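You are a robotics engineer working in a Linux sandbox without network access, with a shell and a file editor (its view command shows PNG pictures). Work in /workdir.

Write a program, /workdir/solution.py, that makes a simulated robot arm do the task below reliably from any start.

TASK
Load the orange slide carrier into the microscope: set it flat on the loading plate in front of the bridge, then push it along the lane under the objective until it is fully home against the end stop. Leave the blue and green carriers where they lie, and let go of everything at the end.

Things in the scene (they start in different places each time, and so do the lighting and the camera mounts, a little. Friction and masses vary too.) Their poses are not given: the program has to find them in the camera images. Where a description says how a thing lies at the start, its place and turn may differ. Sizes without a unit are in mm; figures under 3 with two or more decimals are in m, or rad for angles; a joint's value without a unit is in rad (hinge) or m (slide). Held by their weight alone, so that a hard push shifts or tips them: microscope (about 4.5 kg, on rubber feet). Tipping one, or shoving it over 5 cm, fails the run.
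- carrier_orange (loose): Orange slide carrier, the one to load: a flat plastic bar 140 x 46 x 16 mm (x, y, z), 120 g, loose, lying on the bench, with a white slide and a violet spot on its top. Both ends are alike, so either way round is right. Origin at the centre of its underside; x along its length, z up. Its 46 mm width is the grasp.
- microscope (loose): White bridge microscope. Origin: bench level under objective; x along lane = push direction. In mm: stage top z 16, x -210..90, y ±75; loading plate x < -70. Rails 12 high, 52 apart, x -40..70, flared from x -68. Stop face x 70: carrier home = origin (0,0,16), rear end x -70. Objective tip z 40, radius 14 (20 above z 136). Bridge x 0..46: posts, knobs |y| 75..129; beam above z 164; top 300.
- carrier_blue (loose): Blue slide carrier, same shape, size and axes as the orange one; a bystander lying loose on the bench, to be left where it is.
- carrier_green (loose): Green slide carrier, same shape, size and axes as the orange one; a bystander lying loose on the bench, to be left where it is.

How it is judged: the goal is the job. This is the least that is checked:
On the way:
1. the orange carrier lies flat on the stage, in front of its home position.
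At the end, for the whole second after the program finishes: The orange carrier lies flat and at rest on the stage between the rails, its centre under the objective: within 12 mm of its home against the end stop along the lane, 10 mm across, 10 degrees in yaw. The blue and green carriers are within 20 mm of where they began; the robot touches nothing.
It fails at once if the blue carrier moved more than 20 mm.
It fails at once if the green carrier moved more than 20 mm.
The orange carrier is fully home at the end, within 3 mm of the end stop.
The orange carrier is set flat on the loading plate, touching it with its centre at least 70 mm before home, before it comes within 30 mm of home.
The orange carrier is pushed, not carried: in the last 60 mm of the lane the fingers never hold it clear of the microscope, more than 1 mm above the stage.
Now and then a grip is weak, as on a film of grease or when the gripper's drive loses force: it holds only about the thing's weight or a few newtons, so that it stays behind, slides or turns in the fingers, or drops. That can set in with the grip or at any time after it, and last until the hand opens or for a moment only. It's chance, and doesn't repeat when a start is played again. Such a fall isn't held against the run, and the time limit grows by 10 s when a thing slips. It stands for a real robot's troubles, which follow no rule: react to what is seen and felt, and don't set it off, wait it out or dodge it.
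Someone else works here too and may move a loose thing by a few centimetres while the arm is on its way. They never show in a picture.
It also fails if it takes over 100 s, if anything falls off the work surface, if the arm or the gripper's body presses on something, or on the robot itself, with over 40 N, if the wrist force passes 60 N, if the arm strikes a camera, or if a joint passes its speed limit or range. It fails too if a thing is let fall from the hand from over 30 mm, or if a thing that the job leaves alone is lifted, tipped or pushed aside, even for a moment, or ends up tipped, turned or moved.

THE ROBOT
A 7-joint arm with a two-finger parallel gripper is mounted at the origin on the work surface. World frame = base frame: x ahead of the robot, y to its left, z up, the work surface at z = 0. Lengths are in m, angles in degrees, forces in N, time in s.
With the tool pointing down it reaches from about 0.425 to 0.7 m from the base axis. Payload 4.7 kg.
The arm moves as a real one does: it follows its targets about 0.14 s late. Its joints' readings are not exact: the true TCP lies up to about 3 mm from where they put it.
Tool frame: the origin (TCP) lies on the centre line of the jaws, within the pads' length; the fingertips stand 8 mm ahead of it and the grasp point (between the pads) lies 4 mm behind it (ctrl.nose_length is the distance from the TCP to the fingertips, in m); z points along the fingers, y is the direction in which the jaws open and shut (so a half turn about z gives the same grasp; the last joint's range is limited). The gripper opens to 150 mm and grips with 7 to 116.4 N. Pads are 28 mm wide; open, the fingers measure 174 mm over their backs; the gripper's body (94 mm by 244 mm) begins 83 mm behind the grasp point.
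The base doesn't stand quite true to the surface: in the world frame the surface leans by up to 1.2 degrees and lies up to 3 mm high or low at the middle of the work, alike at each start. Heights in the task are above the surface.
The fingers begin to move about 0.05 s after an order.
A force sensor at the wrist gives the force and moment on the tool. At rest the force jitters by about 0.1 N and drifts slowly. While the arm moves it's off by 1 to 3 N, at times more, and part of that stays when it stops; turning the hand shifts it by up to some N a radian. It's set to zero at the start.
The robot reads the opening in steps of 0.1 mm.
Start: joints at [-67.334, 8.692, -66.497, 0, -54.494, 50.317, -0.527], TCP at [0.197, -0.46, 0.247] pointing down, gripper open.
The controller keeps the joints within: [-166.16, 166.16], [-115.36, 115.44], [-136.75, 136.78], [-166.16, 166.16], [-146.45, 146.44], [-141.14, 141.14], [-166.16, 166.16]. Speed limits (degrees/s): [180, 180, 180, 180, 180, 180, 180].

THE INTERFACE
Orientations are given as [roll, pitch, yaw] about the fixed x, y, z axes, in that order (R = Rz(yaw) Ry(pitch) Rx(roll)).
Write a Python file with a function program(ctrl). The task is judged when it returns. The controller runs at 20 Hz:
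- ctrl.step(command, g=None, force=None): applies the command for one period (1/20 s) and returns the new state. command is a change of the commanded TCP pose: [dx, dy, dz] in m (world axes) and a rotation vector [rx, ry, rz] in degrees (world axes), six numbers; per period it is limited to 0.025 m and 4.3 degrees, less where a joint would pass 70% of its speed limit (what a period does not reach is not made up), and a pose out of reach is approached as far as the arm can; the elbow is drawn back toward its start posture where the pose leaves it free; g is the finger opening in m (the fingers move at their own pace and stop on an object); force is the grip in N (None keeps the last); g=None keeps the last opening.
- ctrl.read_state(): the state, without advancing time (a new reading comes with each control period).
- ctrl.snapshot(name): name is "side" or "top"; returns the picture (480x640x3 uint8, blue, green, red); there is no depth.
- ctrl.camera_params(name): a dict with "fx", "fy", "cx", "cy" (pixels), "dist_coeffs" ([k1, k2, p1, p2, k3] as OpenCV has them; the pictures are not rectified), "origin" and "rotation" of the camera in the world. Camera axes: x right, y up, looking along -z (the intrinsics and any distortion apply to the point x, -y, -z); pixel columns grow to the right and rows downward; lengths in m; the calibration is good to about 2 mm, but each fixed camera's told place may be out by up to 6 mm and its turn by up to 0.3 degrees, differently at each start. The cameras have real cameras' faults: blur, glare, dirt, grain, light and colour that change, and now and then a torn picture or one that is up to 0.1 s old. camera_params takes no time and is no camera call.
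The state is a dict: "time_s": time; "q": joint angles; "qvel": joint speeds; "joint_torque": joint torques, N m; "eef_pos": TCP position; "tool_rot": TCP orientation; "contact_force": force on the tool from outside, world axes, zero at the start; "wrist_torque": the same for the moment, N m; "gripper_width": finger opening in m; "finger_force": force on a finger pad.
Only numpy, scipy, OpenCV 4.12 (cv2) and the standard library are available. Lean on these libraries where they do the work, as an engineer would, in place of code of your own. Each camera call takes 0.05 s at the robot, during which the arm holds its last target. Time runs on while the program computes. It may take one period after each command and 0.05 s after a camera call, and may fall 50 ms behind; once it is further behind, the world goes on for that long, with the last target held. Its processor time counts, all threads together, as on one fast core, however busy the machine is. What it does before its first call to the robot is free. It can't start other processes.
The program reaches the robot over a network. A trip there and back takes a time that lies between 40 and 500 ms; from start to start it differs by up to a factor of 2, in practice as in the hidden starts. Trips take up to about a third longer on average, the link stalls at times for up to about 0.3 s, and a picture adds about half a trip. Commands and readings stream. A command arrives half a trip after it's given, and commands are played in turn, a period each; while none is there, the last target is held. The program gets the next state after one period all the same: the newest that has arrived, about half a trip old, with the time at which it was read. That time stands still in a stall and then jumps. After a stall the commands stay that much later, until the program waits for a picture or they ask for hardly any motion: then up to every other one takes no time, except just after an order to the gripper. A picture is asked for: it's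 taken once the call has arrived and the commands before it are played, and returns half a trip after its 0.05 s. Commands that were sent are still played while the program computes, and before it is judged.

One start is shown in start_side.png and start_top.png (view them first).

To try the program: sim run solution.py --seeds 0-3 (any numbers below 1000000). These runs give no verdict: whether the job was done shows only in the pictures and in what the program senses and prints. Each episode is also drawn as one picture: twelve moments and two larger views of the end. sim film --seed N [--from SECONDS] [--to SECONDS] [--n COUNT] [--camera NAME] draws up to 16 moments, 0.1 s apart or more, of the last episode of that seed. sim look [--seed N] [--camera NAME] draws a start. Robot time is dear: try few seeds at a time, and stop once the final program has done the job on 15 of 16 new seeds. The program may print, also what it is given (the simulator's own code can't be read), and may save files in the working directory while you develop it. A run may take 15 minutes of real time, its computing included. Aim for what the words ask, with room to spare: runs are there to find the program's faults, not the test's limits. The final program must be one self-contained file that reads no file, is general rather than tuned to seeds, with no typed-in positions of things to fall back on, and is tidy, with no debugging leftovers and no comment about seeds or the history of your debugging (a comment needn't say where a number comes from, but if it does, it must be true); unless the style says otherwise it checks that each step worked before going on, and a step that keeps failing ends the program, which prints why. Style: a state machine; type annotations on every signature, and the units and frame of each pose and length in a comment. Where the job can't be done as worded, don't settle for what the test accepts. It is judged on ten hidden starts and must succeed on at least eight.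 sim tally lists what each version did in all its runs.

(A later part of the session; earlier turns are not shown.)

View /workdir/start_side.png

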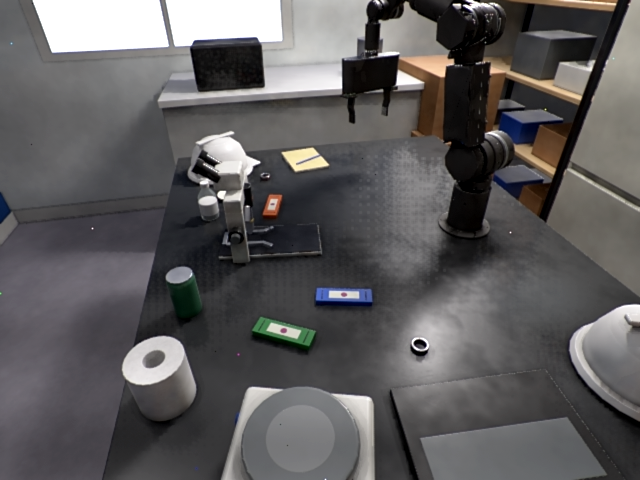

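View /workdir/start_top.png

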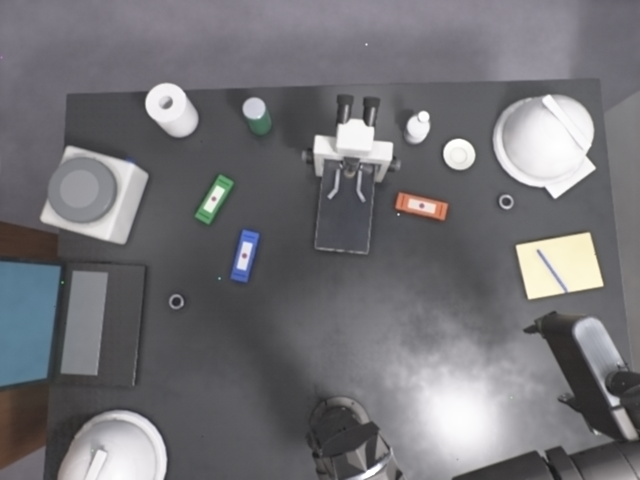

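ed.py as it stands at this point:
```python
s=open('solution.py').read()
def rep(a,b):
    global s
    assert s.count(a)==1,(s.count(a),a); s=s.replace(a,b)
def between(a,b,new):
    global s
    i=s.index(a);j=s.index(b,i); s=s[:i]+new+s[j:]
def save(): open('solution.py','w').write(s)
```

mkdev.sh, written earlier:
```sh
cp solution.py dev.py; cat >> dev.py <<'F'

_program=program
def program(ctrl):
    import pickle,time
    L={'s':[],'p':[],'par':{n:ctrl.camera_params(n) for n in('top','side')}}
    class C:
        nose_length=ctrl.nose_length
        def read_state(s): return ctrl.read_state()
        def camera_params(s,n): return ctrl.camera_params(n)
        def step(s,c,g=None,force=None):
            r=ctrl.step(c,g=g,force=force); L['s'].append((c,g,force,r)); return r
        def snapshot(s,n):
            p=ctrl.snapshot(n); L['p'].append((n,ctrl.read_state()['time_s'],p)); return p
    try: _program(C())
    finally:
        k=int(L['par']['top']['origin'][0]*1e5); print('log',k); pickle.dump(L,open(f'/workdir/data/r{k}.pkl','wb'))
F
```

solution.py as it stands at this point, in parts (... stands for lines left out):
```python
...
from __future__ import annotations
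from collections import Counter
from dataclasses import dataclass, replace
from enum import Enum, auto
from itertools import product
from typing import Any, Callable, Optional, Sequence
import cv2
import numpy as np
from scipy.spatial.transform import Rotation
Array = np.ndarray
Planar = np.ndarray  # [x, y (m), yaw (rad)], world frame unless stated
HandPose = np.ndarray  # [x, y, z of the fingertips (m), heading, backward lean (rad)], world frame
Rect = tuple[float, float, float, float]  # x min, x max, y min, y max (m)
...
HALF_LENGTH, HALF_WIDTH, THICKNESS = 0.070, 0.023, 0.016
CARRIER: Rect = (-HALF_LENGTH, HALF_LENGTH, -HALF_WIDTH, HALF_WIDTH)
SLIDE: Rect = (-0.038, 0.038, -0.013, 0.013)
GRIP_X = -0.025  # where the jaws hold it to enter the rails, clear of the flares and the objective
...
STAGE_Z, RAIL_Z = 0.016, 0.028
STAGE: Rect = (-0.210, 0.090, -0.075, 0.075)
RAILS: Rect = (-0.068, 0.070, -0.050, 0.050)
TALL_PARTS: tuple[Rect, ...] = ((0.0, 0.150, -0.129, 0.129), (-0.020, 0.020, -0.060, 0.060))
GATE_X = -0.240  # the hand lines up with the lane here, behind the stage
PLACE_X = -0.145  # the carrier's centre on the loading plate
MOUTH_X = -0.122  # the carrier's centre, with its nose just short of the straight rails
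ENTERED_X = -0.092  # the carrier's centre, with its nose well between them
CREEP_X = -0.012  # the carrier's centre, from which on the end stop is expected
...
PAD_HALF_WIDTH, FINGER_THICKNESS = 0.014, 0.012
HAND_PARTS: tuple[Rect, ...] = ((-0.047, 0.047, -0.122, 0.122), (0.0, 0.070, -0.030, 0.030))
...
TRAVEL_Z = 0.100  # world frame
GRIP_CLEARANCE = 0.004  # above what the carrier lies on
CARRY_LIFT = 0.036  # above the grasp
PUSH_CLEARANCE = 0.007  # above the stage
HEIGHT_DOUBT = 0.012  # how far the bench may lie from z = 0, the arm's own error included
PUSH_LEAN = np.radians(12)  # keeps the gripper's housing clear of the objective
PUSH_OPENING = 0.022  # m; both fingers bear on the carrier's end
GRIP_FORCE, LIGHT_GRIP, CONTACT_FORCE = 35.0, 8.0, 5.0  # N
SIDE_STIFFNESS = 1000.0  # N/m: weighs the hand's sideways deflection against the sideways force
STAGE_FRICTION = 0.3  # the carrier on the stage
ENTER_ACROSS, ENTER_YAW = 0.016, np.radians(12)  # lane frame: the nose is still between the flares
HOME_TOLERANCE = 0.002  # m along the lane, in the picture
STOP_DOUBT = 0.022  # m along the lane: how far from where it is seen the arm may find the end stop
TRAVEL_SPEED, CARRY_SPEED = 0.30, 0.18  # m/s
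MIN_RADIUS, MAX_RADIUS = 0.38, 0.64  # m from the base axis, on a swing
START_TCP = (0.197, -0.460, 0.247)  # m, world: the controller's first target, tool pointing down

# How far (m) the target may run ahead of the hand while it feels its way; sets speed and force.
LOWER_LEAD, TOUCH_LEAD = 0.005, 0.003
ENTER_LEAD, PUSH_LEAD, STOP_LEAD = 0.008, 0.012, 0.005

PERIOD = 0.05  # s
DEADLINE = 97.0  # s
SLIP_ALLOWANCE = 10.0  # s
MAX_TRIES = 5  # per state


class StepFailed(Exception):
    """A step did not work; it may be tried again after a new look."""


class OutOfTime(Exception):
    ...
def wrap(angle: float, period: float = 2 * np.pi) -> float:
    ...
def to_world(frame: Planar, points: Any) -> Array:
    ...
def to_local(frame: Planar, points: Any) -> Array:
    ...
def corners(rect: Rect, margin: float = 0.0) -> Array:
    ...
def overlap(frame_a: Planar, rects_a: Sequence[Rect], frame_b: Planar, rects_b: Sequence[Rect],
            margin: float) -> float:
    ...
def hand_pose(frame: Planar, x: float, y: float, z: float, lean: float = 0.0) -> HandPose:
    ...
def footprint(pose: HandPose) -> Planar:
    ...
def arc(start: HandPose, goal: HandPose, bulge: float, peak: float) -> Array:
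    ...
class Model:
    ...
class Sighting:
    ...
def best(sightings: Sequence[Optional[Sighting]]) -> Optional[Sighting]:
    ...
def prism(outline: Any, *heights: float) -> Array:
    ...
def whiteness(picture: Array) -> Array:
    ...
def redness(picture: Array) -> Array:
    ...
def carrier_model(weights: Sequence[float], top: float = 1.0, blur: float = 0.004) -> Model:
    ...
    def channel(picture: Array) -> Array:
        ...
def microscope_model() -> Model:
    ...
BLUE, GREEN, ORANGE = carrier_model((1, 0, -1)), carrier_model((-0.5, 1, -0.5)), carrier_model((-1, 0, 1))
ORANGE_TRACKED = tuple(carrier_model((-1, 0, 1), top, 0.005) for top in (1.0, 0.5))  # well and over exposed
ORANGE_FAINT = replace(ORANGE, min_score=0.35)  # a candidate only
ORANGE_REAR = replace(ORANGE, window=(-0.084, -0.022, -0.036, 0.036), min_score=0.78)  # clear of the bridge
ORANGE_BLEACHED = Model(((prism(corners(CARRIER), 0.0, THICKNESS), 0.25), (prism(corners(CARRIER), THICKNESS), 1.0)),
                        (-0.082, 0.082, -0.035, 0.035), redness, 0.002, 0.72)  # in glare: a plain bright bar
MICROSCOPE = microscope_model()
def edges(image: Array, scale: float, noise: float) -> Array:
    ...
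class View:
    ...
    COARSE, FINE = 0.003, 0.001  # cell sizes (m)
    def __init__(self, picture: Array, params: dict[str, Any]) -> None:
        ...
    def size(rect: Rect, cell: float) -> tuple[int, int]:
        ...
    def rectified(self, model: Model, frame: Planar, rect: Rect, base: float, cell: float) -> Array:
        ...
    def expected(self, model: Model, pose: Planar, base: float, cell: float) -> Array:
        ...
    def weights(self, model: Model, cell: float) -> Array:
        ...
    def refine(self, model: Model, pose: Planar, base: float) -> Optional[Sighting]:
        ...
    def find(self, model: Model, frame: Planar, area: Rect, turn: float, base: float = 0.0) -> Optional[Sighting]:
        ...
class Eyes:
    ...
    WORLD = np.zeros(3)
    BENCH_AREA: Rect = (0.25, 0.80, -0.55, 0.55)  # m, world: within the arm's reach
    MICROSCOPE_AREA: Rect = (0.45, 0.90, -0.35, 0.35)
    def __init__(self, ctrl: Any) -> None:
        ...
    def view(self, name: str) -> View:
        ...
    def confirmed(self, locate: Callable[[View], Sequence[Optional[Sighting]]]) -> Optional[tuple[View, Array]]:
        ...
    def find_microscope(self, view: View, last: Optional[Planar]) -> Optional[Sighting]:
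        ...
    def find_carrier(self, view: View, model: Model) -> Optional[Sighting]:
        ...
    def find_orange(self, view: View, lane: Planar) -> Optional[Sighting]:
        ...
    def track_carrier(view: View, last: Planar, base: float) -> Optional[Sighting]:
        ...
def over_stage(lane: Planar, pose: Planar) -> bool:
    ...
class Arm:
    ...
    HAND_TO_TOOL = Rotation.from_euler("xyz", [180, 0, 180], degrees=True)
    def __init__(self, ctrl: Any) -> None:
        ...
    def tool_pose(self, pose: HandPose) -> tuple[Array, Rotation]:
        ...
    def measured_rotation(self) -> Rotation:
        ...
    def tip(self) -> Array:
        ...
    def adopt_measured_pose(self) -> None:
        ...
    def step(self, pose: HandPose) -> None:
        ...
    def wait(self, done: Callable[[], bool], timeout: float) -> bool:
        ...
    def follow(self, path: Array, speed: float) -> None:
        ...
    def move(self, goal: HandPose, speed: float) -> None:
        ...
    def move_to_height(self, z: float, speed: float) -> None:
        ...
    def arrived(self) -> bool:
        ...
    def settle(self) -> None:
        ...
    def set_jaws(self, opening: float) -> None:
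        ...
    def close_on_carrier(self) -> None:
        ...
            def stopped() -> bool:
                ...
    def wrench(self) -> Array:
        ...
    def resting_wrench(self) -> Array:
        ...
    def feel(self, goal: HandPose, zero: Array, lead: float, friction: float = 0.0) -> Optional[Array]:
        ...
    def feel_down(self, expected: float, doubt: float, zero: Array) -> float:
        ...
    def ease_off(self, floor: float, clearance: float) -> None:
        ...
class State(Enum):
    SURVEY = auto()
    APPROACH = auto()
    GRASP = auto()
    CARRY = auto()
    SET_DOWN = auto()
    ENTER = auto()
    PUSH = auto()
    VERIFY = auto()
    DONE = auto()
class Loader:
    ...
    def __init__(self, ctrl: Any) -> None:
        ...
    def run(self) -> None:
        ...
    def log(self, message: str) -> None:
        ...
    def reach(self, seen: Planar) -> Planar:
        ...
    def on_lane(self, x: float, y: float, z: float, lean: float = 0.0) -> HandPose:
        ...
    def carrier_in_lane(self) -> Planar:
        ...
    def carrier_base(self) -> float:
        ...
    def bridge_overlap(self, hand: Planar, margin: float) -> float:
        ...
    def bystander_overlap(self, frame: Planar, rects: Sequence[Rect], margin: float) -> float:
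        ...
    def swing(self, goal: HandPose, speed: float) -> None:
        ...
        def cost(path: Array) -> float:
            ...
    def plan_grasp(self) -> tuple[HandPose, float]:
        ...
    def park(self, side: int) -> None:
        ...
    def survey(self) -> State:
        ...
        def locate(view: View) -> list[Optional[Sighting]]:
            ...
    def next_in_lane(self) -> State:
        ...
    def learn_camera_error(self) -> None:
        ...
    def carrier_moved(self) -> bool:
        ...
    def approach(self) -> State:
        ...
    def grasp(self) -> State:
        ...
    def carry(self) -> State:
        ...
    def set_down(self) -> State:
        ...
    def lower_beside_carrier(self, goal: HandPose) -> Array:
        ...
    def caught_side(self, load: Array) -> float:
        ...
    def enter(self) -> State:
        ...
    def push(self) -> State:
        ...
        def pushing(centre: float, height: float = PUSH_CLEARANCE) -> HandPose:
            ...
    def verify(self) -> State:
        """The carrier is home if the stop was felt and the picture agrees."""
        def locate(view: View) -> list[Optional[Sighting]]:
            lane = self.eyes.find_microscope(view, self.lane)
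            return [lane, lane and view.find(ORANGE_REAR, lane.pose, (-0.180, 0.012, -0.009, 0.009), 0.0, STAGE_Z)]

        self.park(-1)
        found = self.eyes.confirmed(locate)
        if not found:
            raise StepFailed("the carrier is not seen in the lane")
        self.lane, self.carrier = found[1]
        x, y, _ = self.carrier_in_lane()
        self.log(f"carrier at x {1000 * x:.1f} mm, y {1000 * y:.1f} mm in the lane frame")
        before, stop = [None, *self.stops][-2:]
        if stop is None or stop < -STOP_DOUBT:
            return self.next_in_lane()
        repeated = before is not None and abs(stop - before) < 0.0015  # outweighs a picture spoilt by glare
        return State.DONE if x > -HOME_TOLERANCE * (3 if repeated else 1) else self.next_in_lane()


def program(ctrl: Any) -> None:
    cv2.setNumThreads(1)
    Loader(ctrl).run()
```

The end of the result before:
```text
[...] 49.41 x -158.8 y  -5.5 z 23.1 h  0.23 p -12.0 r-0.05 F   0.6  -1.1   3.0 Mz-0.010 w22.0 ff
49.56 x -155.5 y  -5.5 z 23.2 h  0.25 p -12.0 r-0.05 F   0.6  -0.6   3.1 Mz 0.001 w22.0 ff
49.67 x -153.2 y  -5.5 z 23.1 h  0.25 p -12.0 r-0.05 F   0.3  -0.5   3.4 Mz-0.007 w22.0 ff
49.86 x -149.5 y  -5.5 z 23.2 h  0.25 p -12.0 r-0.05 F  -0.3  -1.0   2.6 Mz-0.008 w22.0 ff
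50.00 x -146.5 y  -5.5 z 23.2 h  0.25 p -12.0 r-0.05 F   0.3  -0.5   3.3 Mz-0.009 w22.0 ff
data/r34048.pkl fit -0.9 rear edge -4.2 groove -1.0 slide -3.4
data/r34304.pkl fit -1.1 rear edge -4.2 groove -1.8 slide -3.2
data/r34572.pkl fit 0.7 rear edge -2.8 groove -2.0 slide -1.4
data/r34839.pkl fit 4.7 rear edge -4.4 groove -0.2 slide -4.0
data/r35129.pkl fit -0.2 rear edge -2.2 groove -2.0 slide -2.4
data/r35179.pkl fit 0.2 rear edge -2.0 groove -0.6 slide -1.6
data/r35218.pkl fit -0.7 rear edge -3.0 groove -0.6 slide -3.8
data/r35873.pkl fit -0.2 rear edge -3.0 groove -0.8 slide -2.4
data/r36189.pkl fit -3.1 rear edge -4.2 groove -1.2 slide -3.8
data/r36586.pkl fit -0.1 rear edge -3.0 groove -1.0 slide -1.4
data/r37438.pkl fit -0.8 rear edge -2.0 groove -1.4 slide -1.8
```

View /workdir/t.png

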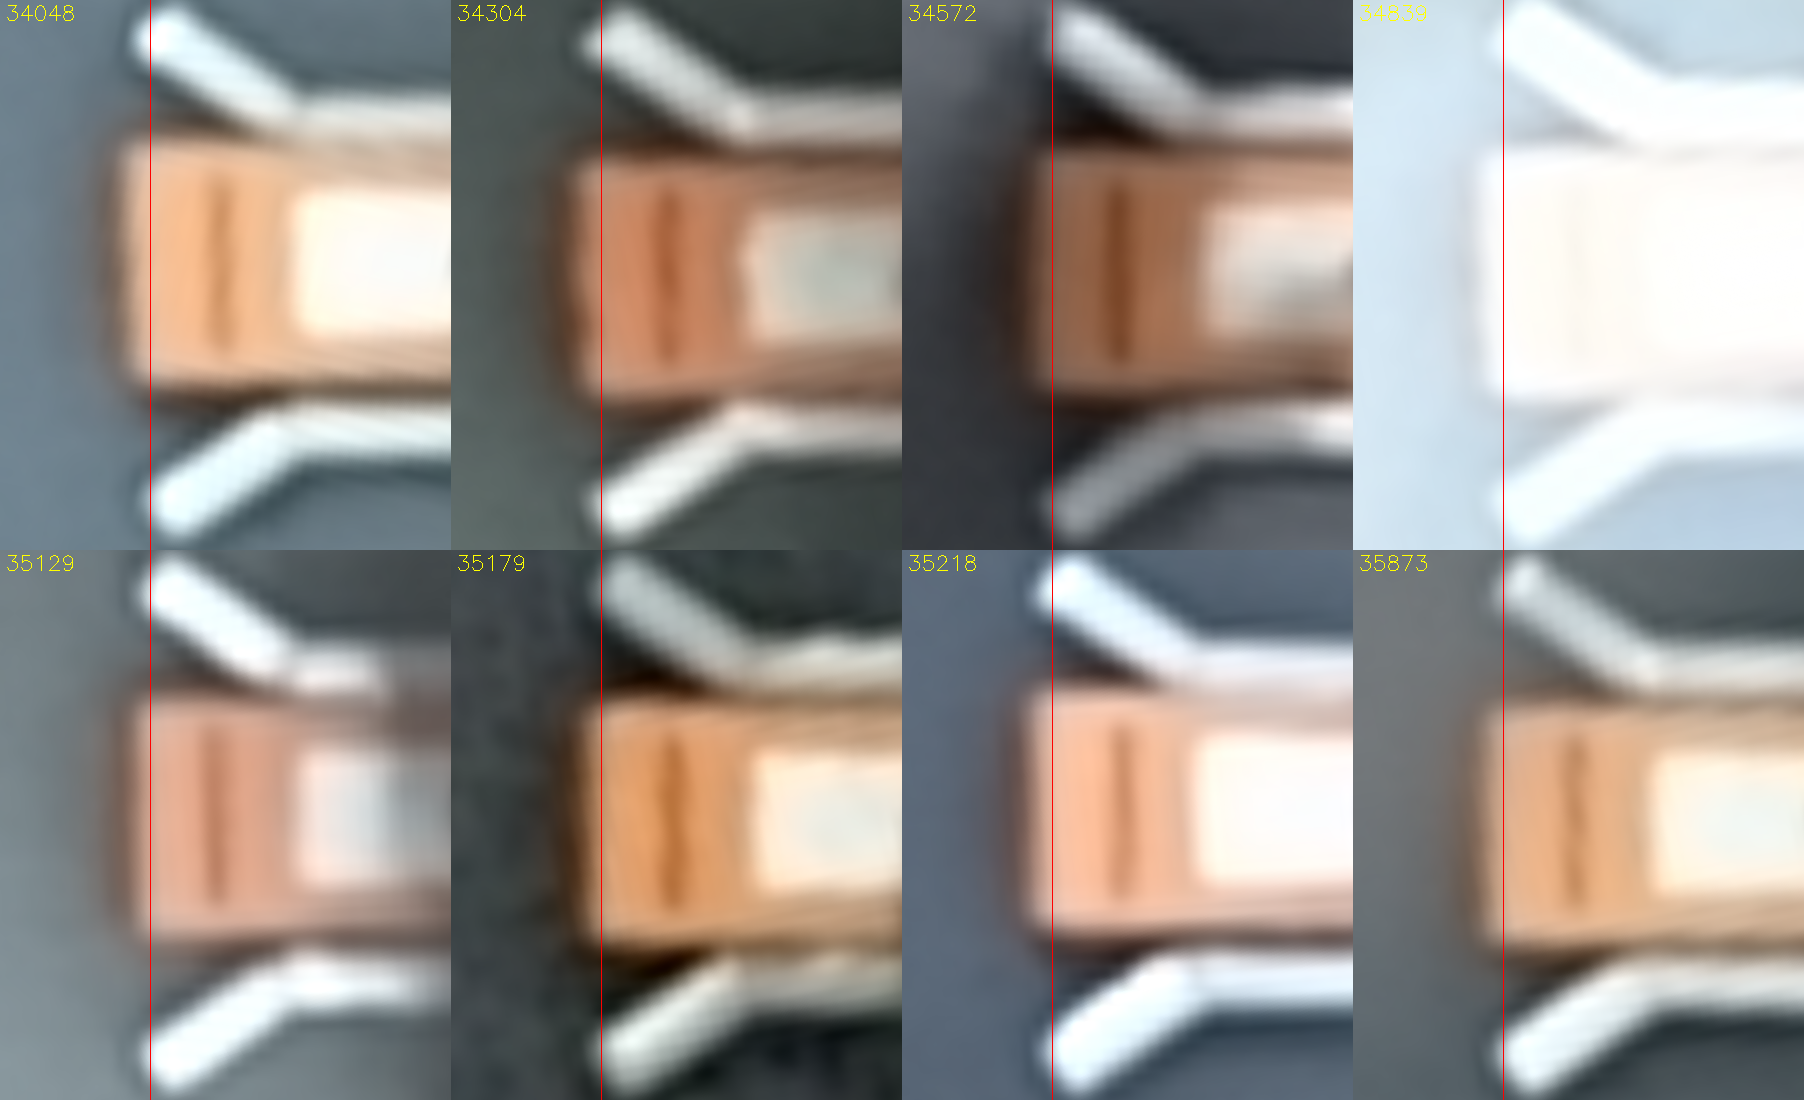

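```bash
cd /workdir; cat > e10.py <<'E'
from ed import *
between("        repeated = before","\n\ndef program(",'''        # Glare can shift the picture's reading by a few mm; a second push that ends in the same place settles it.
        repeated = before is not None and abs(stop - before) < 0.0015
        last_chance = self.arm.state["time_s"] + PUSH_DURATION > self.arm.deadline
        tolerance = HOME_TOLERANCE * (3 if repeated or last_chance else 1)
        return State.DONE if x > -tolerance else self.next_in_lane()
''')
rep("SLIP_ALLOWANCE = 10.0  # s\n","SLIP_ALLOWANCE = 10.0  # s\nPUSH_DURATION = 13.0  # s for one more short push and the look after it\n")
save()
E
python3 e10.py; sim run solution.py --seeds 200-203; sim run solution.py --seeds 204-207
```

```text
seed 200: ran (61.27 s, 0.44 s of it while the program computed)
  peaks (forces smoothed over 0.04 s; joint_speed as a share of its limit): {'wrist_N': 19.92, 'joint_speed': 0.43}
  printed:
    [  1.2 s] carrier at x -105.0 mm, y 248.8 mm, -7.0 deg in the lane frame
    [ 16.1 s] grasped 4.4 mm above a surface felt at z -3.8 mm
    [ 26.2 s] set down with the fingertips at z 20.8 mm, plate at z 16.4 mm
    [ 29.9 s] carrier at x -144.0 mm, y -3.2 mm, 1.3 deg in the lane frame
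    [ 43.1 s] the carrier's nose is between the rails
    [ 56.2 s] push ended at x +5.0 mm in contact
    [ 59.8 s] carrier at x -1.0 mm, y 1.6 mm in the lane frame
    [ 59.8 s] done: the orange carrier is home
seed 201: ran (52.48 s, 0.43 s of it while the program computed)
  peaks (forces smoothed over 0.04 s; joint_speed as a share of its limit): {'wrist_N': 21.27, 'joint_speed': 0.42}
  printed:
    [  0.9 s] carrier at x -193.0 mm, y 199.0 mm, 87.6 deg in the lane frame
    [ 14.0 s] grasped 3.7 mm above a surface felt at z -2.4 mm
    [ 23.0 s] set down with the fingertips at z 20.7 mm, plate at z 17.1 mm
    [ 26.2 s] carrier at x -151.3 mm, y 4.6 mm, 0.6 deg in the lane frame
    [ 37.7 s] the carrier's nose is between the rails
    [ 47.9 s] push ended at x +1.2 mm in contact
    [ 51.0 s] carrier at x -0.9 mm, y 1.7 mm in the lane frame
    [ 51.0 s] done: the orange carrier is home
seed 202: ran (50.43 s, 0.4 s of it while the program computed)
  peaks (forces smoothed over 0.04 s; joint_speed as a share of its limit): {'wrist_N': 19.24, 'joint_speed': 0.44}
  printed:
    [  0.8 s] carrier at x -160.4 mm, y 243.2 mm, 37.6 deg in the lane frame
    [ 13.6 s] grasped 5.2 mm above a surface felt at z -4.1 mm
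    [ 22.9 s] set down with the fingertips at z 21.2 mm, plate at z 16.0 mm
    [ 26.2 s] carrier at x -143.1 mm, y -1.9 mm, -0.5 deg in the lane frame
    [ 36.8 s] the carrier's nose is between the rails
    [ 46.1 s] push ended at x -1.1 mm in contact
    [ 49.0 s] carrier at x 0.4 mm, y 1.6 mm in the lane frame
    [ 49.0 s] done: the orange carrier is home
seed 203: ran (68.53 s, 0.32 s of it while the program computed)
  peaks (forces smoothed over 0.04 s; joint_speed as a share of its limit): {'wrist_N': 19.82, 'joint_speed': 0.4}; upsets: ['carrier_orange was moved 23 mm at 3.4 s']
  printed:
    [  0.9 s] carrier at x -113.4 mm, y -313.7 mm, -38.3 deg in the lane frame
    [  4.4 s] the carrier has moved by 23 mm (side camera)
    [ 12.4 s] grasped 4.6 mm above a surface felt at z 5.2 mm
    [ 23.8 s] set down with the fingertips at z 21.4 mm, plate at z 16.8 mm
    [ 27.4 s] carrier at x -143.8 mm, y 9.6 mm, 0.1 deg in the lane frame
    [ 40.0 s] the carrier's nose is between the rails
    [ 51.8 s] push ended at x +3.7 mm in contact
    [ 55.2 s] carrier at x -2.2 mm, y 2.0 mm in the lane frame
    [ 63.7 s] push ended at x +3.6 mm in contact
    [ 67.1 s] carrier at x -2.3 mm, y 1.8 mm in the lane frame
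    [ 67.1 s] done: the orange carrier is home
seed 200 drawn, picture: /workdir/pics/film_38_200.png
seed 201 drawn, picture: /workdir/pics/film_38_201.png
seed 202 drawn, picture: /workdir/pics/film_38_202.png
seed 203 drawn, picture: /workdir/pics/film_38_203.png
4 run
seed 204: ran (55.42 s, 0.49 s of it while the program computed)
  peaks (forces smoothed over 0.04 s; joint_speed as a share of its limit): {'wrist_N': 21.88, 'joint_speed': 0.4}
  printed:
    [  1.0 s] carrier at x -271.8 mm, y 243.0 mm, 84.6 deg in the lane frame
    [ 15.0 s] grasped 4.6 mm above a surface felt at z -4.9 mm
    [ 24.1 s] set down with the fingertips at z 19.4 mm, plate at z 14.8 mm
    [ 27.3 s] carrier at x -138.1 mm, y -2.5 mm, 0.6 deg in the lane frame
    [ 40.4 s] the carrier's nose is between the rails
    [ 50.9 s] push ended at x -5.4 mm in contact
    [ 54.0 s] carrier at x -0.1 mm, y 1.6 mm in the lane frame
    [ 54.0 s] done: the orange carrier is home
seed 205: ran (57.17 s, 0.35 s of it while the program computed)
  peaks (forces smoothed over 0.04 s; joint_speed as a share of its limit): {'wrist_N': 27.88, 'joint_speed': 0.44}; upsets: ['carrier_orange was moved 21 mm at 4.6 s']
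  printed:
    [  1.0 s] carrier at x -289.5 mm, y 187.2 mm, 26.5 deg in the lane frame
    [  5.8 s] the carrier has moved by 25 mm (side camera)
    [ 15.4 s] grasped 3.5 mm above a surface felt at z -1.2 mm
    [ 24.4 s] set down with the fingertips at z 20.7 mm, plate at z 17.2 mm
    [ 27.9 s] carrier at x -143.0 mm, y 2.5 mm, 1.0 deg in the lane frame
    [ 40.5 s] the carrier's nose is between the rails
    [ 52.3 s] push ended at x +2.6 mm in contact
    [ 55.7 s] carrier at x 0.7 mm, y 1.8 mm in the lane frame
    [ 55.7 s] done: the orange carrier is home
seed 206: ran (58.74 s, 0.37 s of it while the program computed)
  peaks (forces smoothed over 0.04 s; joint_speed as a share of its limit): {'wrist_N': 18.41, 'joint_speed': 0.46}; upsets: ['carrier_orange was moved 22 mm at 5.4 s']
  printed:
    [  1.0 s] carrier at x -169.2 mm, y 208.6 mm, -75.2 deg in the lane frame
    [  6.6 s] the carrier has moved by 23 mm (side camera)
    [ 16.2 s] grasped 4.7 mm above a surface felt at z -4.5 mm
    [ 25.7 s] set down with the fingertips at z 20.0 mm, plate at z 15.3 mm
    [ 29.4 s] carrier at x -144.7 mm, y 2.6 mm, 1.1 deg in the lane frame
    [ 42.0 s] the carrier's nose is between the rails
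    [ 53.7 s] push ended at x +3.6 mm in contact
    [ 57.3 s] carrier at x -1.7 mm, y 2.3 mm in the lane frame
    [ 57.3 s] done: the orange carrier is home
seed 207: ran (55.34 s, 0.34 s of it while the program computed)
  peaks (forces smoothed over 0.04 s; joint_speed as a share of its limit): {'wrist_N': 22.09, 'joint_speed': 0.41}; upsets: ['carrier_orange was moved 16 mm at 4.9 s']
  printed:
    [  0.9 s] carrier at x -203.8 mm, y 373.7 mm, -80.3 deg in the lane frame
    [  6.5 s] the carrier has moved by 16 mm (side camera)
    [ 15.5 s] grasped 4.6 mm above a surface felt at z -5.2 mm
    [ 25.2 s] set down with the fingertips at z 21.2 mm, plate at z 16.5 mm
    [ 28.3 s] carrier at x -152.3 mm, y -0.1 mm, 0.9 deg in the lane frame
    [ 40.3 s] the carrier's nose is between the rails
    [ 50.9 s] push ended at x +6.7 mm in contact
    [ 53.9 s] carrier at x 0.3 mm, y 1.7 mm in the lane frame
    [ 53.9 s] done: the orange carrier is home
seed 204 drawn, picture: /workdir/pics/film_42_204.png
seed 205 drawn, picture: /workdir/pics/film_42_205.png
seed 206 drawn, picture: /workdir/pics/film_42_206.png
seed 207 drawn, picture: /workdir/pics/film_42_207.png
4 run
```

```bash
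cd /workdir; sim run solution.py --seeds 208-211; sim run solution.py --seeds 212-215; sim tally
```

View /workdir/pics/film_38_203.png

```text
seed 208: ran (51.05 s, 0.42 s of it while the program computed)
  peaks (forces smoothed over 0.04 s; joint_speed as a share of its limit): {'wrist_N': 20.02, 'joint_speed': 0.41}
  printed:
    [  0.8 s] carrier at x -191.8 mm, y -467.8 mm, -18.2 deg in the lane frame
    [  9.7 s] grasped 4.6 mm above a surface felt at z 7.3 mm
    [ 22.3 s] set down with the fingertips at z 20.7 mm, plate at z 15.9 mm
    [ 25.3 s] carrier at x -147.1 mm, y 1.1 mm, 0.1 deg in the lane frame
    [ 36.8 s] the carrier's nose is between the rails
    [ 46.7 s] push ended at x +3.5 mm in contact
    [ 49.6 s] carrier at x -1.0 mm, y 1.1 mm in the lane frame
    [ 49.6 s] done: the orange carrier is home
seed 209: ran (62.78 s, 0.37 s of it while the program computed)
  peaks (forces smoothed over 0.04 s; joint_speed as a share of its limit): {'wrist_N': 22.81, 'joint_speed': 0.44}
  printed:
    [  1.2 s] carrier at x -441.2 mm, y 344.8 mm, -73.0 deg in the lane frame
    [ 16.6 s] grasped 4.2 mm above a surface felt at z -4.3 mm
    [ 27.5 s] set down with the fingertips at z 21.0 mm, plate at z 16.9 mm
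    [ 31.3 s] carrier at x -153.5 mm, y -4.7 mm, 0.4 deg in the lane frame
    [ 45.2 s] the carrier's nose is between the rails
    [ 57.6 s] push ended at x -0.2 mm in contact
    [ 61.3 s] carrier at x -0.3 mm, y 2.0 mm in the lane frame
    [ 61.3 s] done: the orange carrier is home
seed 210: ran (54.99 s, 0.39 s of it while the program computed)
  peaks (forces smoothed over 0.04 s; joint_speed as a share of its limit): {'wrist_N': 19.6, 'joint_speed': 0.41}; upsets: ['carrier_orange was moved 23 mm at 4.2 s']
  printed:
    [  1.1 s] carrier at x -132.2 mm, y -416.0 mm, 89.4 deg in the lane frame
    [  5.9 s] the carrier has moved by 23 mm (side camera)
    [ 13.6 s] grasped 4.4 mm above a surface felt at z 6.5 mm
    [ 25.6 s] set down with the fingertips at z 21.0 mm, plate at z 16.6 mm
    [ 28.7 s] carrier at x -134.9 mm, y -7.2 mm, 0.6 deg in the lane frame
    [ 40.1 s] the carrier's nose is between the rails
    [ 50.5 s] push ended at x +0.6 mm in contact
    [ 53.5 s] carrier at x -0.8 mm, y 1.9 mm in the lane frame
    [ 53.5 s] done: the orange carrier is home
seed 211: ran (58.46 s, 0.46 s of it while the program computed)
  peaks (forces smoothed over 0.04 s; joint_speed as a share of its limit): {'wrist_N': 19.94, 'joint_speed': 0.4}; upsets: ['carrier_orange was moved 22 mm at 5.5 s']
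  printed:
    [  1.0 s] carrier at x -186.2 mm, y 513.8 mm, -14.5 deg in the lane frame
    [  6.8 s] the carrier has moved by 22 mm (side camera)
    [ 16.1 s] grasped 5.1 mm above a surface felt at z -4.9 mm
    [ 27.8 s] set down with the fingertips at z 29.1 mm, plate at z 18.8 mm
    [ 31.1 s] carrier at x -143.5 mm, y -2.8 mm, 0.7 deg in the lane frame
    [ 42.8 s] the carrier's nose is between the rails
    [ 53.8 s] push ended at x +4.5 mm in contact
    [ 57.0 s] carrier at x -1.1 mm, y 1.2 mm in the lane frame
    [ 57.0 s] done: the orange carrier is home
seed 208 drawn, picture: /workdir/pics/film_46_208.png
seed 209 drawn, picture: /workdir/pics/film_46_209.png
seed 210 drawn, picture: /workdir/pics/film_46_210.png
seed 211 drawn, picture: /workdir/pics/film_46_211.png
4 run
seed 212: ran (61.02 s, 0.33 s of it while the program computed)
  peaks (forces smoothed over 0.04 s; joint_speed as a share of its limit): {'wrist_N': 19.25, 'joint_speed': 0.39}
  printed:
    [  1.1 s] carrier at x -104.4 mm, y 487.2 mm, -49.0 deg in the lane frame
    [ 16.1 s] grasped 4.5 mm above a surface felt at z -4.7 mm
    [ 27.7 s] set down with the fingertips at z 23.2 mm, plate at z 18.9 mm
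    [ 31.3 s] carrier at x -145.9 mm, y 0.2 mm, 0.5 deg in the lane frame
    [ 44.2 s] the carrier's nose is between the rails
    [ 56.0 s] push ended at x -0.8 mm in contact
    [ 59.5 s] carrier at x -1.4 mm, y 1.4 mm in the lane frame
    [ 59.5 s] done: the orange carrier is home
seed 213: ran (59.14 s, 0.48 s of it while the program computed)
  peaks (forces smoothed over 0.04 s; joint_speed as a share of its limit): {'wrist_N': 20.4, 'joint_speed': 0.44}
  printed:
    [  1.3 s] carrier at x -308.9 mm, y -348.9 mm, -8.5 deg in the lane frame
    [ 11.4 s] grasped 4.4 mm above a surface felt at z 6.4 mm
    [ 24.0 s] set down with the fingertips at z 20.9 mm, plate at z 16.3 mm
    [ 27.7 s] carrier at x -149.1 mm, y 6.4 mm, 0.5 deg in the lane frame
    [ 41.1 s] the carrier's nose is between the rails
    [ 54.0 s] push ended at x +6.3 mm in contact
    [ 57.7 s] carrier at x 0.6 mm, y 1.0 mm in the lane frame
    [ 57.7 s] done: the orange carrier is home
seed 214: ran (50.12 s, 0.49 s of it while the program computed)
  peaks (forces smoothed over 0.04 s; joint_speed as a share of its limit): {'wrist_N': 23.17, 'joint_speed': 0.41}; upsets: ['carrier_orange was moved 24 mm at 4.0 s']
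  printed:
    [  0.8 s] carrier at x -144.5 mm, y 189.4 mm, -46.1 deg in the lane frame
    [  5.3 s] the carrier has moved by 24 mm (side camera)
    [ 13.9 s] grasped 3.8 mm above a surface felt at z -2.0 mm
    [ 22.2 s] set down with the fingertips at z 20.6 mm, plate at z 16.8 mm
    [ 25.0 s] carrier at x -148.7 mm, y -2.3 mm, 0.8 deg in the lane frame
    [ 35.8 s] the carrier's nose is between the rails
    [ 45.9 s] push ended at x +5.5 mm in contact
    [ 48.7 s] carrier at x -0.8 mm, y 0.2 mm in the lane frame
    [ 48.7 s] done: the orange carrier is home
seed 215: ran (51.7 s, 0.46 s of it while the program computed)
  peaks (forces smoothed over 0.04 s; joint_speed as a share of its limit): {'wrist_N': 19.73, 'joint_speed': 0.46}; upsets: ['carrier_orange was moved 25 mm at 3.4 s']
  printed:
    [  0.8 s] carrier at x -263.3 mm, y -236.2 mm, 82.8 deg in the lane frame
    [  5.4 s] the carrier has moved by 25 mm (side camera)
    [ 13.1 s] grasped 3.8 mm above a surface felt at z 3.8 mm
    [ 22.8 s] set down with the fingertips at z 20.2 mm, plate at z 16.4 mm
    [ 25.9 s] carrier at x -152.0 mm, y 4.0 mm, 0.4 deg in the lane frame
    [ 37.3 s] the carrier's nose is between the rails
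    [ 47.0 s] push ended at x +1.8 mm in contact
    [ 50.3 s] carrier at x -0.9 mm, y 1.9 mm in the lane frame
    [ 50.3 s] done: the orange carrier is home
seed 212 drawn, picture: /workdir/pics/film_50_212.png
seed 213 drawn, picture: /workdir/pics/film_50_213.png
seed 214 drawn, picture: /workdir/pics/film_50_214.png
seed 215 drawn, picture: /workdir/pics/film_50_215.png
4 run
versions 1-5: 17 runs
version 6, f_drop.py: 2 runs, on seeds 5,22; peak wrist force 32 N, highest fall 6 mm, largest shift of a thing to be left alone 0 mm
version 7, f_snag.py: 1 runs, on seeds 1; peak wrist force 31 N, highest fall 0 mm, largest shift of a thing to be left alone 0 mm
version 8, f_drop.py: 2 runs, on seeds 5,22; peak wrist force 29 N, highest fall 7 mm, largest shift of a thing to be left alone 0 mm
version 9, f_snag.py: 1 runs, on seeds 1; peak wrist force 29 N, highest fall 1 mm, largest shift of a thing to be left alone 0 mm
version 10, f_drop.py: 1 runs, on seeds 5; peak wrist force 24 N, highest fall 4 mm, largest shift of a thing to be left alone 0 mm
version 11, f_snag.py: 1 runs, on seeds 1; peak wrist force 24 N, highest fall 0 mm, largest shift of a thing to be left alone 0 mm
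version 12, f_snag2.py: 1 runs, on seeds 4; peak wrist force 27 N, highest fall 0 mm, largest shift of a thing to be left alone 0 mm
version 13, f_snag.py: 1 runs, on seeds 1; peak wrist force 21 N, highest fall 0 mm, largest shift of a thing to be left alone 0 mm
version 14, f_snag2.py: 1 runs, on seeds 4; peak wrist force 24 N, highest fall 0 mm, largest shift of a thing to be left alone 0 mm
version 15, solution.py: 4 runs, on seeds 100-103; peak wrist force 28 N, highest fall 0 mm, largest shift of a thing to be left alone 0 mm
version 16, dev.py: 2 runs, on seeds 102-103; peak wrist force 21 N, highest fall 0 mm, largest shift of a thing to be left alone 0 mm
version 17, solution.py as it stands: 16 runs, on seeds 200-215; peak wrist force 28 N, highest fall 0 mm, largest shift of a thing to be left alone 0 mm
```

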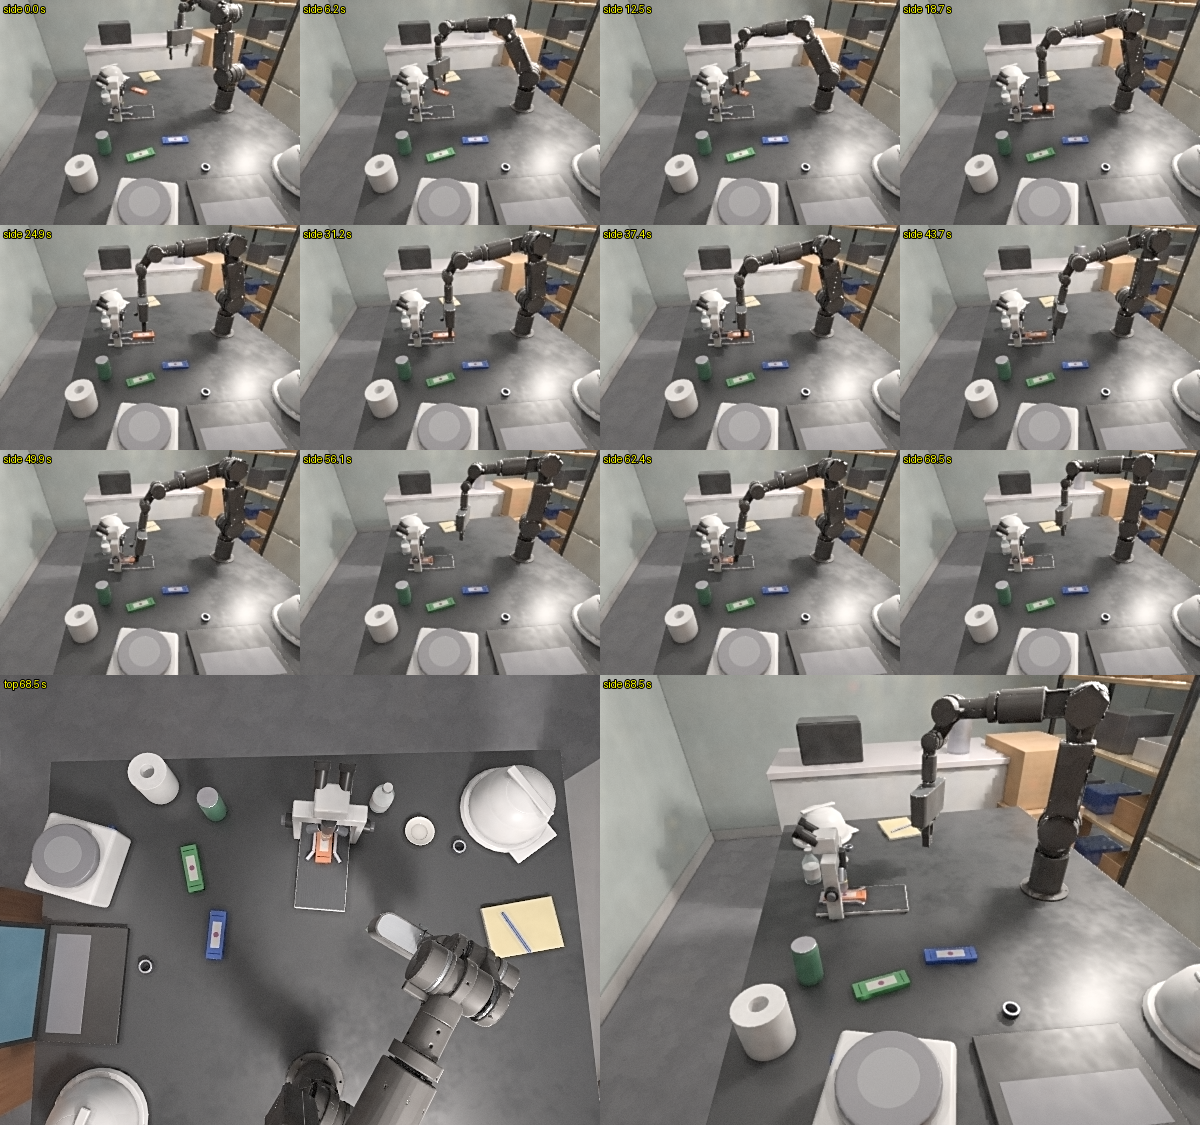

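```bash
cd /workdir; python3 - <<'E'
import cv2,glob,numpy as np,ast
t=[]
for s in range(200,216):
    im=cv2.imread(glob.glob(f'pics/film_*_{s}.png')[0])[735:1005,110:500].copy();im=cv2.resize(im,None,fx=1.25,fy=1.25);cv2.putText(im,str(s),(5,22),0,.7,(0,255,255),2);t.append(im)
cv2.imwrite('t.png',np.vstack([np.hstack(t[i:i+4]) for i in range(0,16,4)]))
src=open('solution.py').read()
for f in ast.walk(ast.parse(src)):
    if isinstance(f,ast.FunctionDef) and (f.returns is None or any(a.annotation is None and a.arg!='self' for a in f.args.args)): print('unannotated',f.name)
print(len(src.splitlines()),[w for w in('seed','open(','pickle','INJECT','ALIGN') if w in src])
E
mkdir -p scratch; mv e*.py ed.py f_*.py tail_*.txt tv*.py v.py v2.py pv*.py an*.py lg.py cap.py dev.py mkdev.sh log1.pkl e_*.png s.png data scratch/; ls
```

View /workdir/t.png

```text
895 []
pics
scratch
solution.py
start_side.png
start_top.png
t.png
mv: cannot stat 'ed.py': No such file or directory
```

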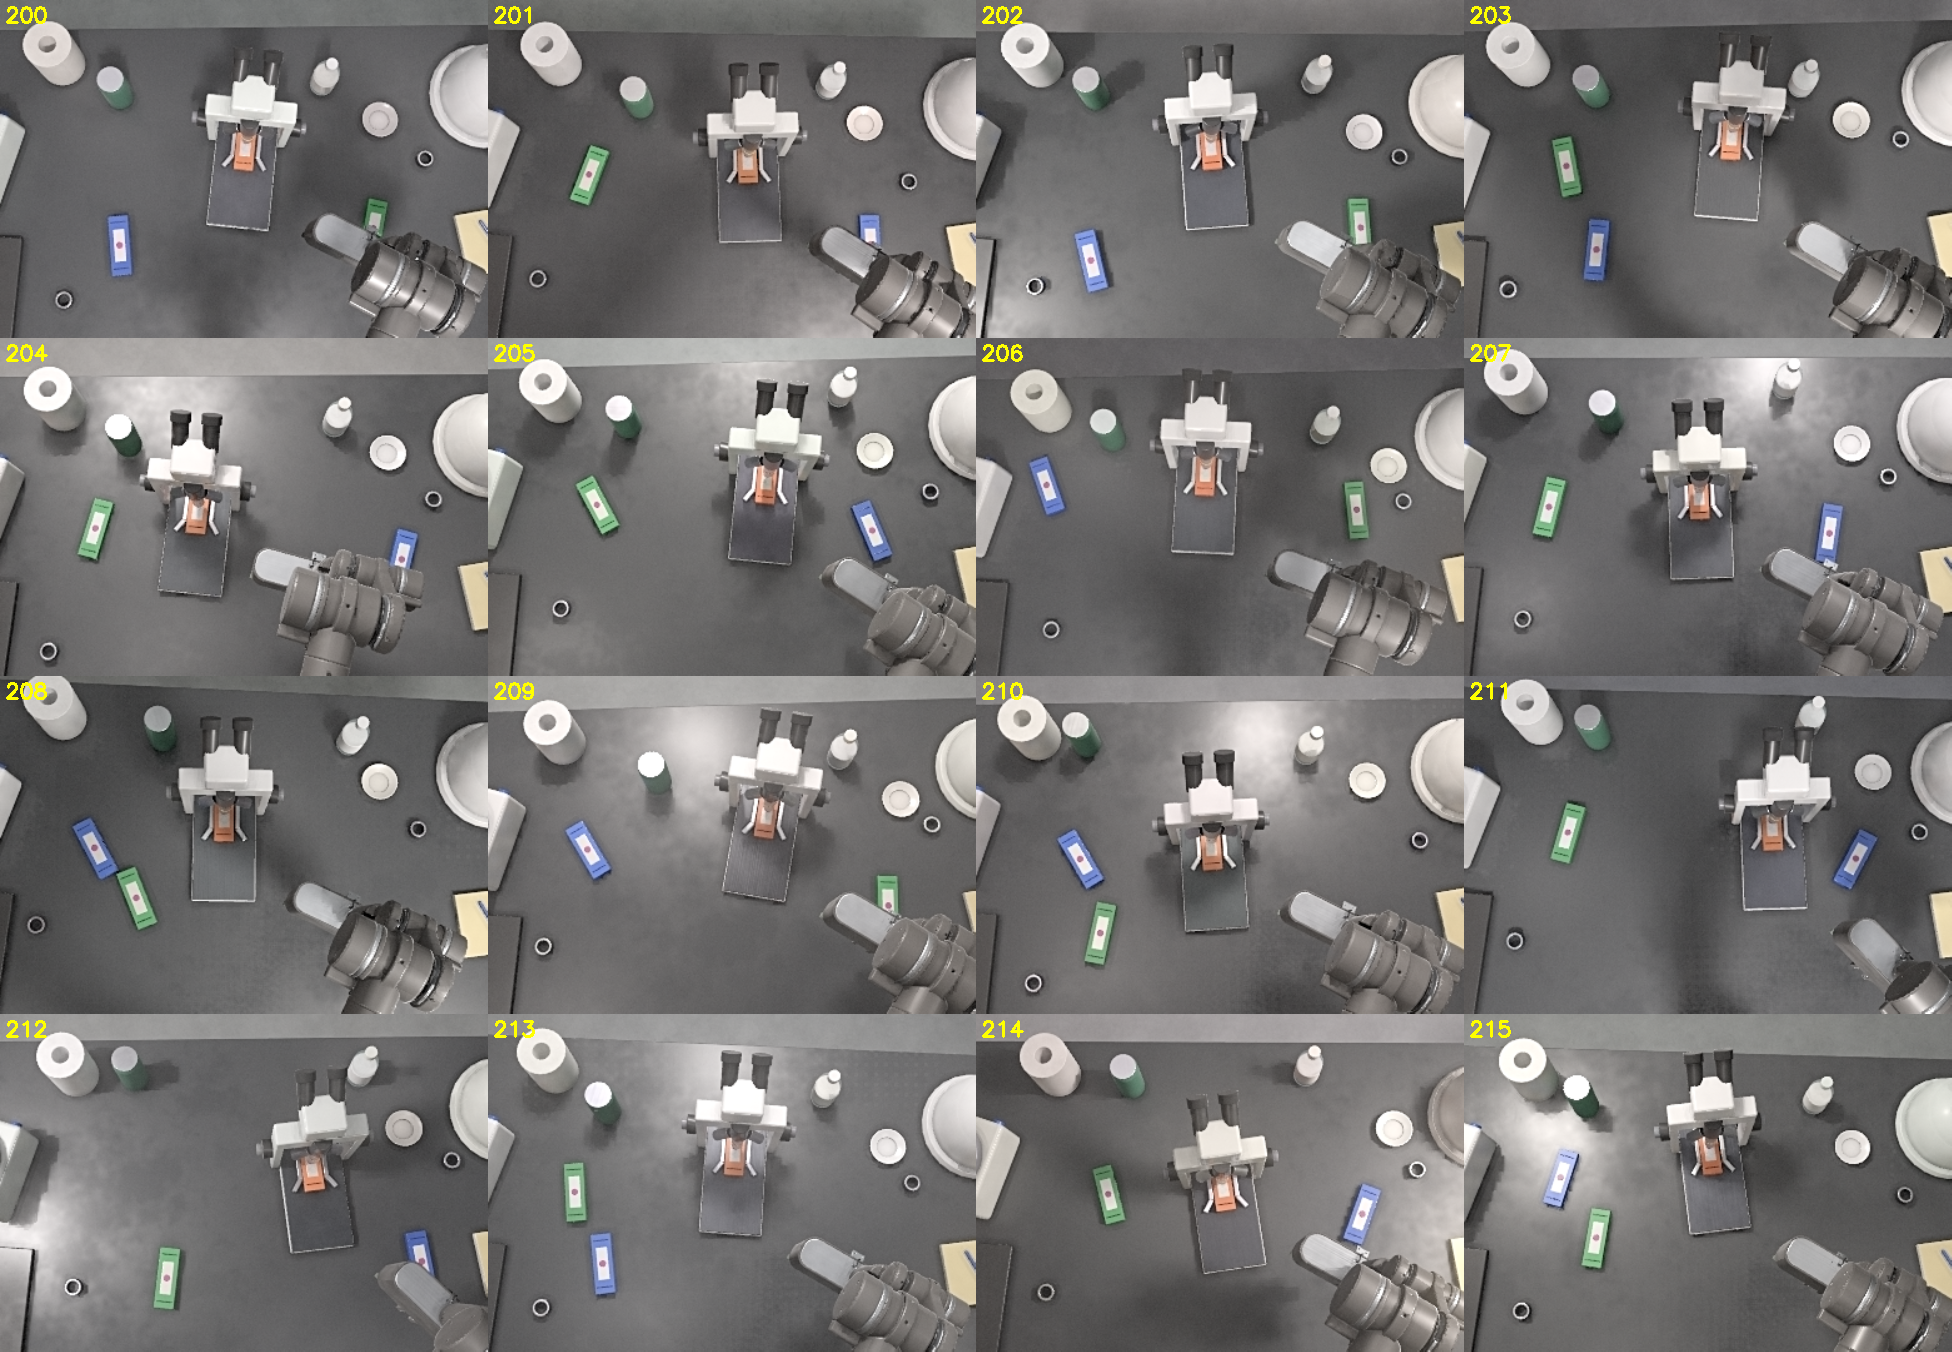

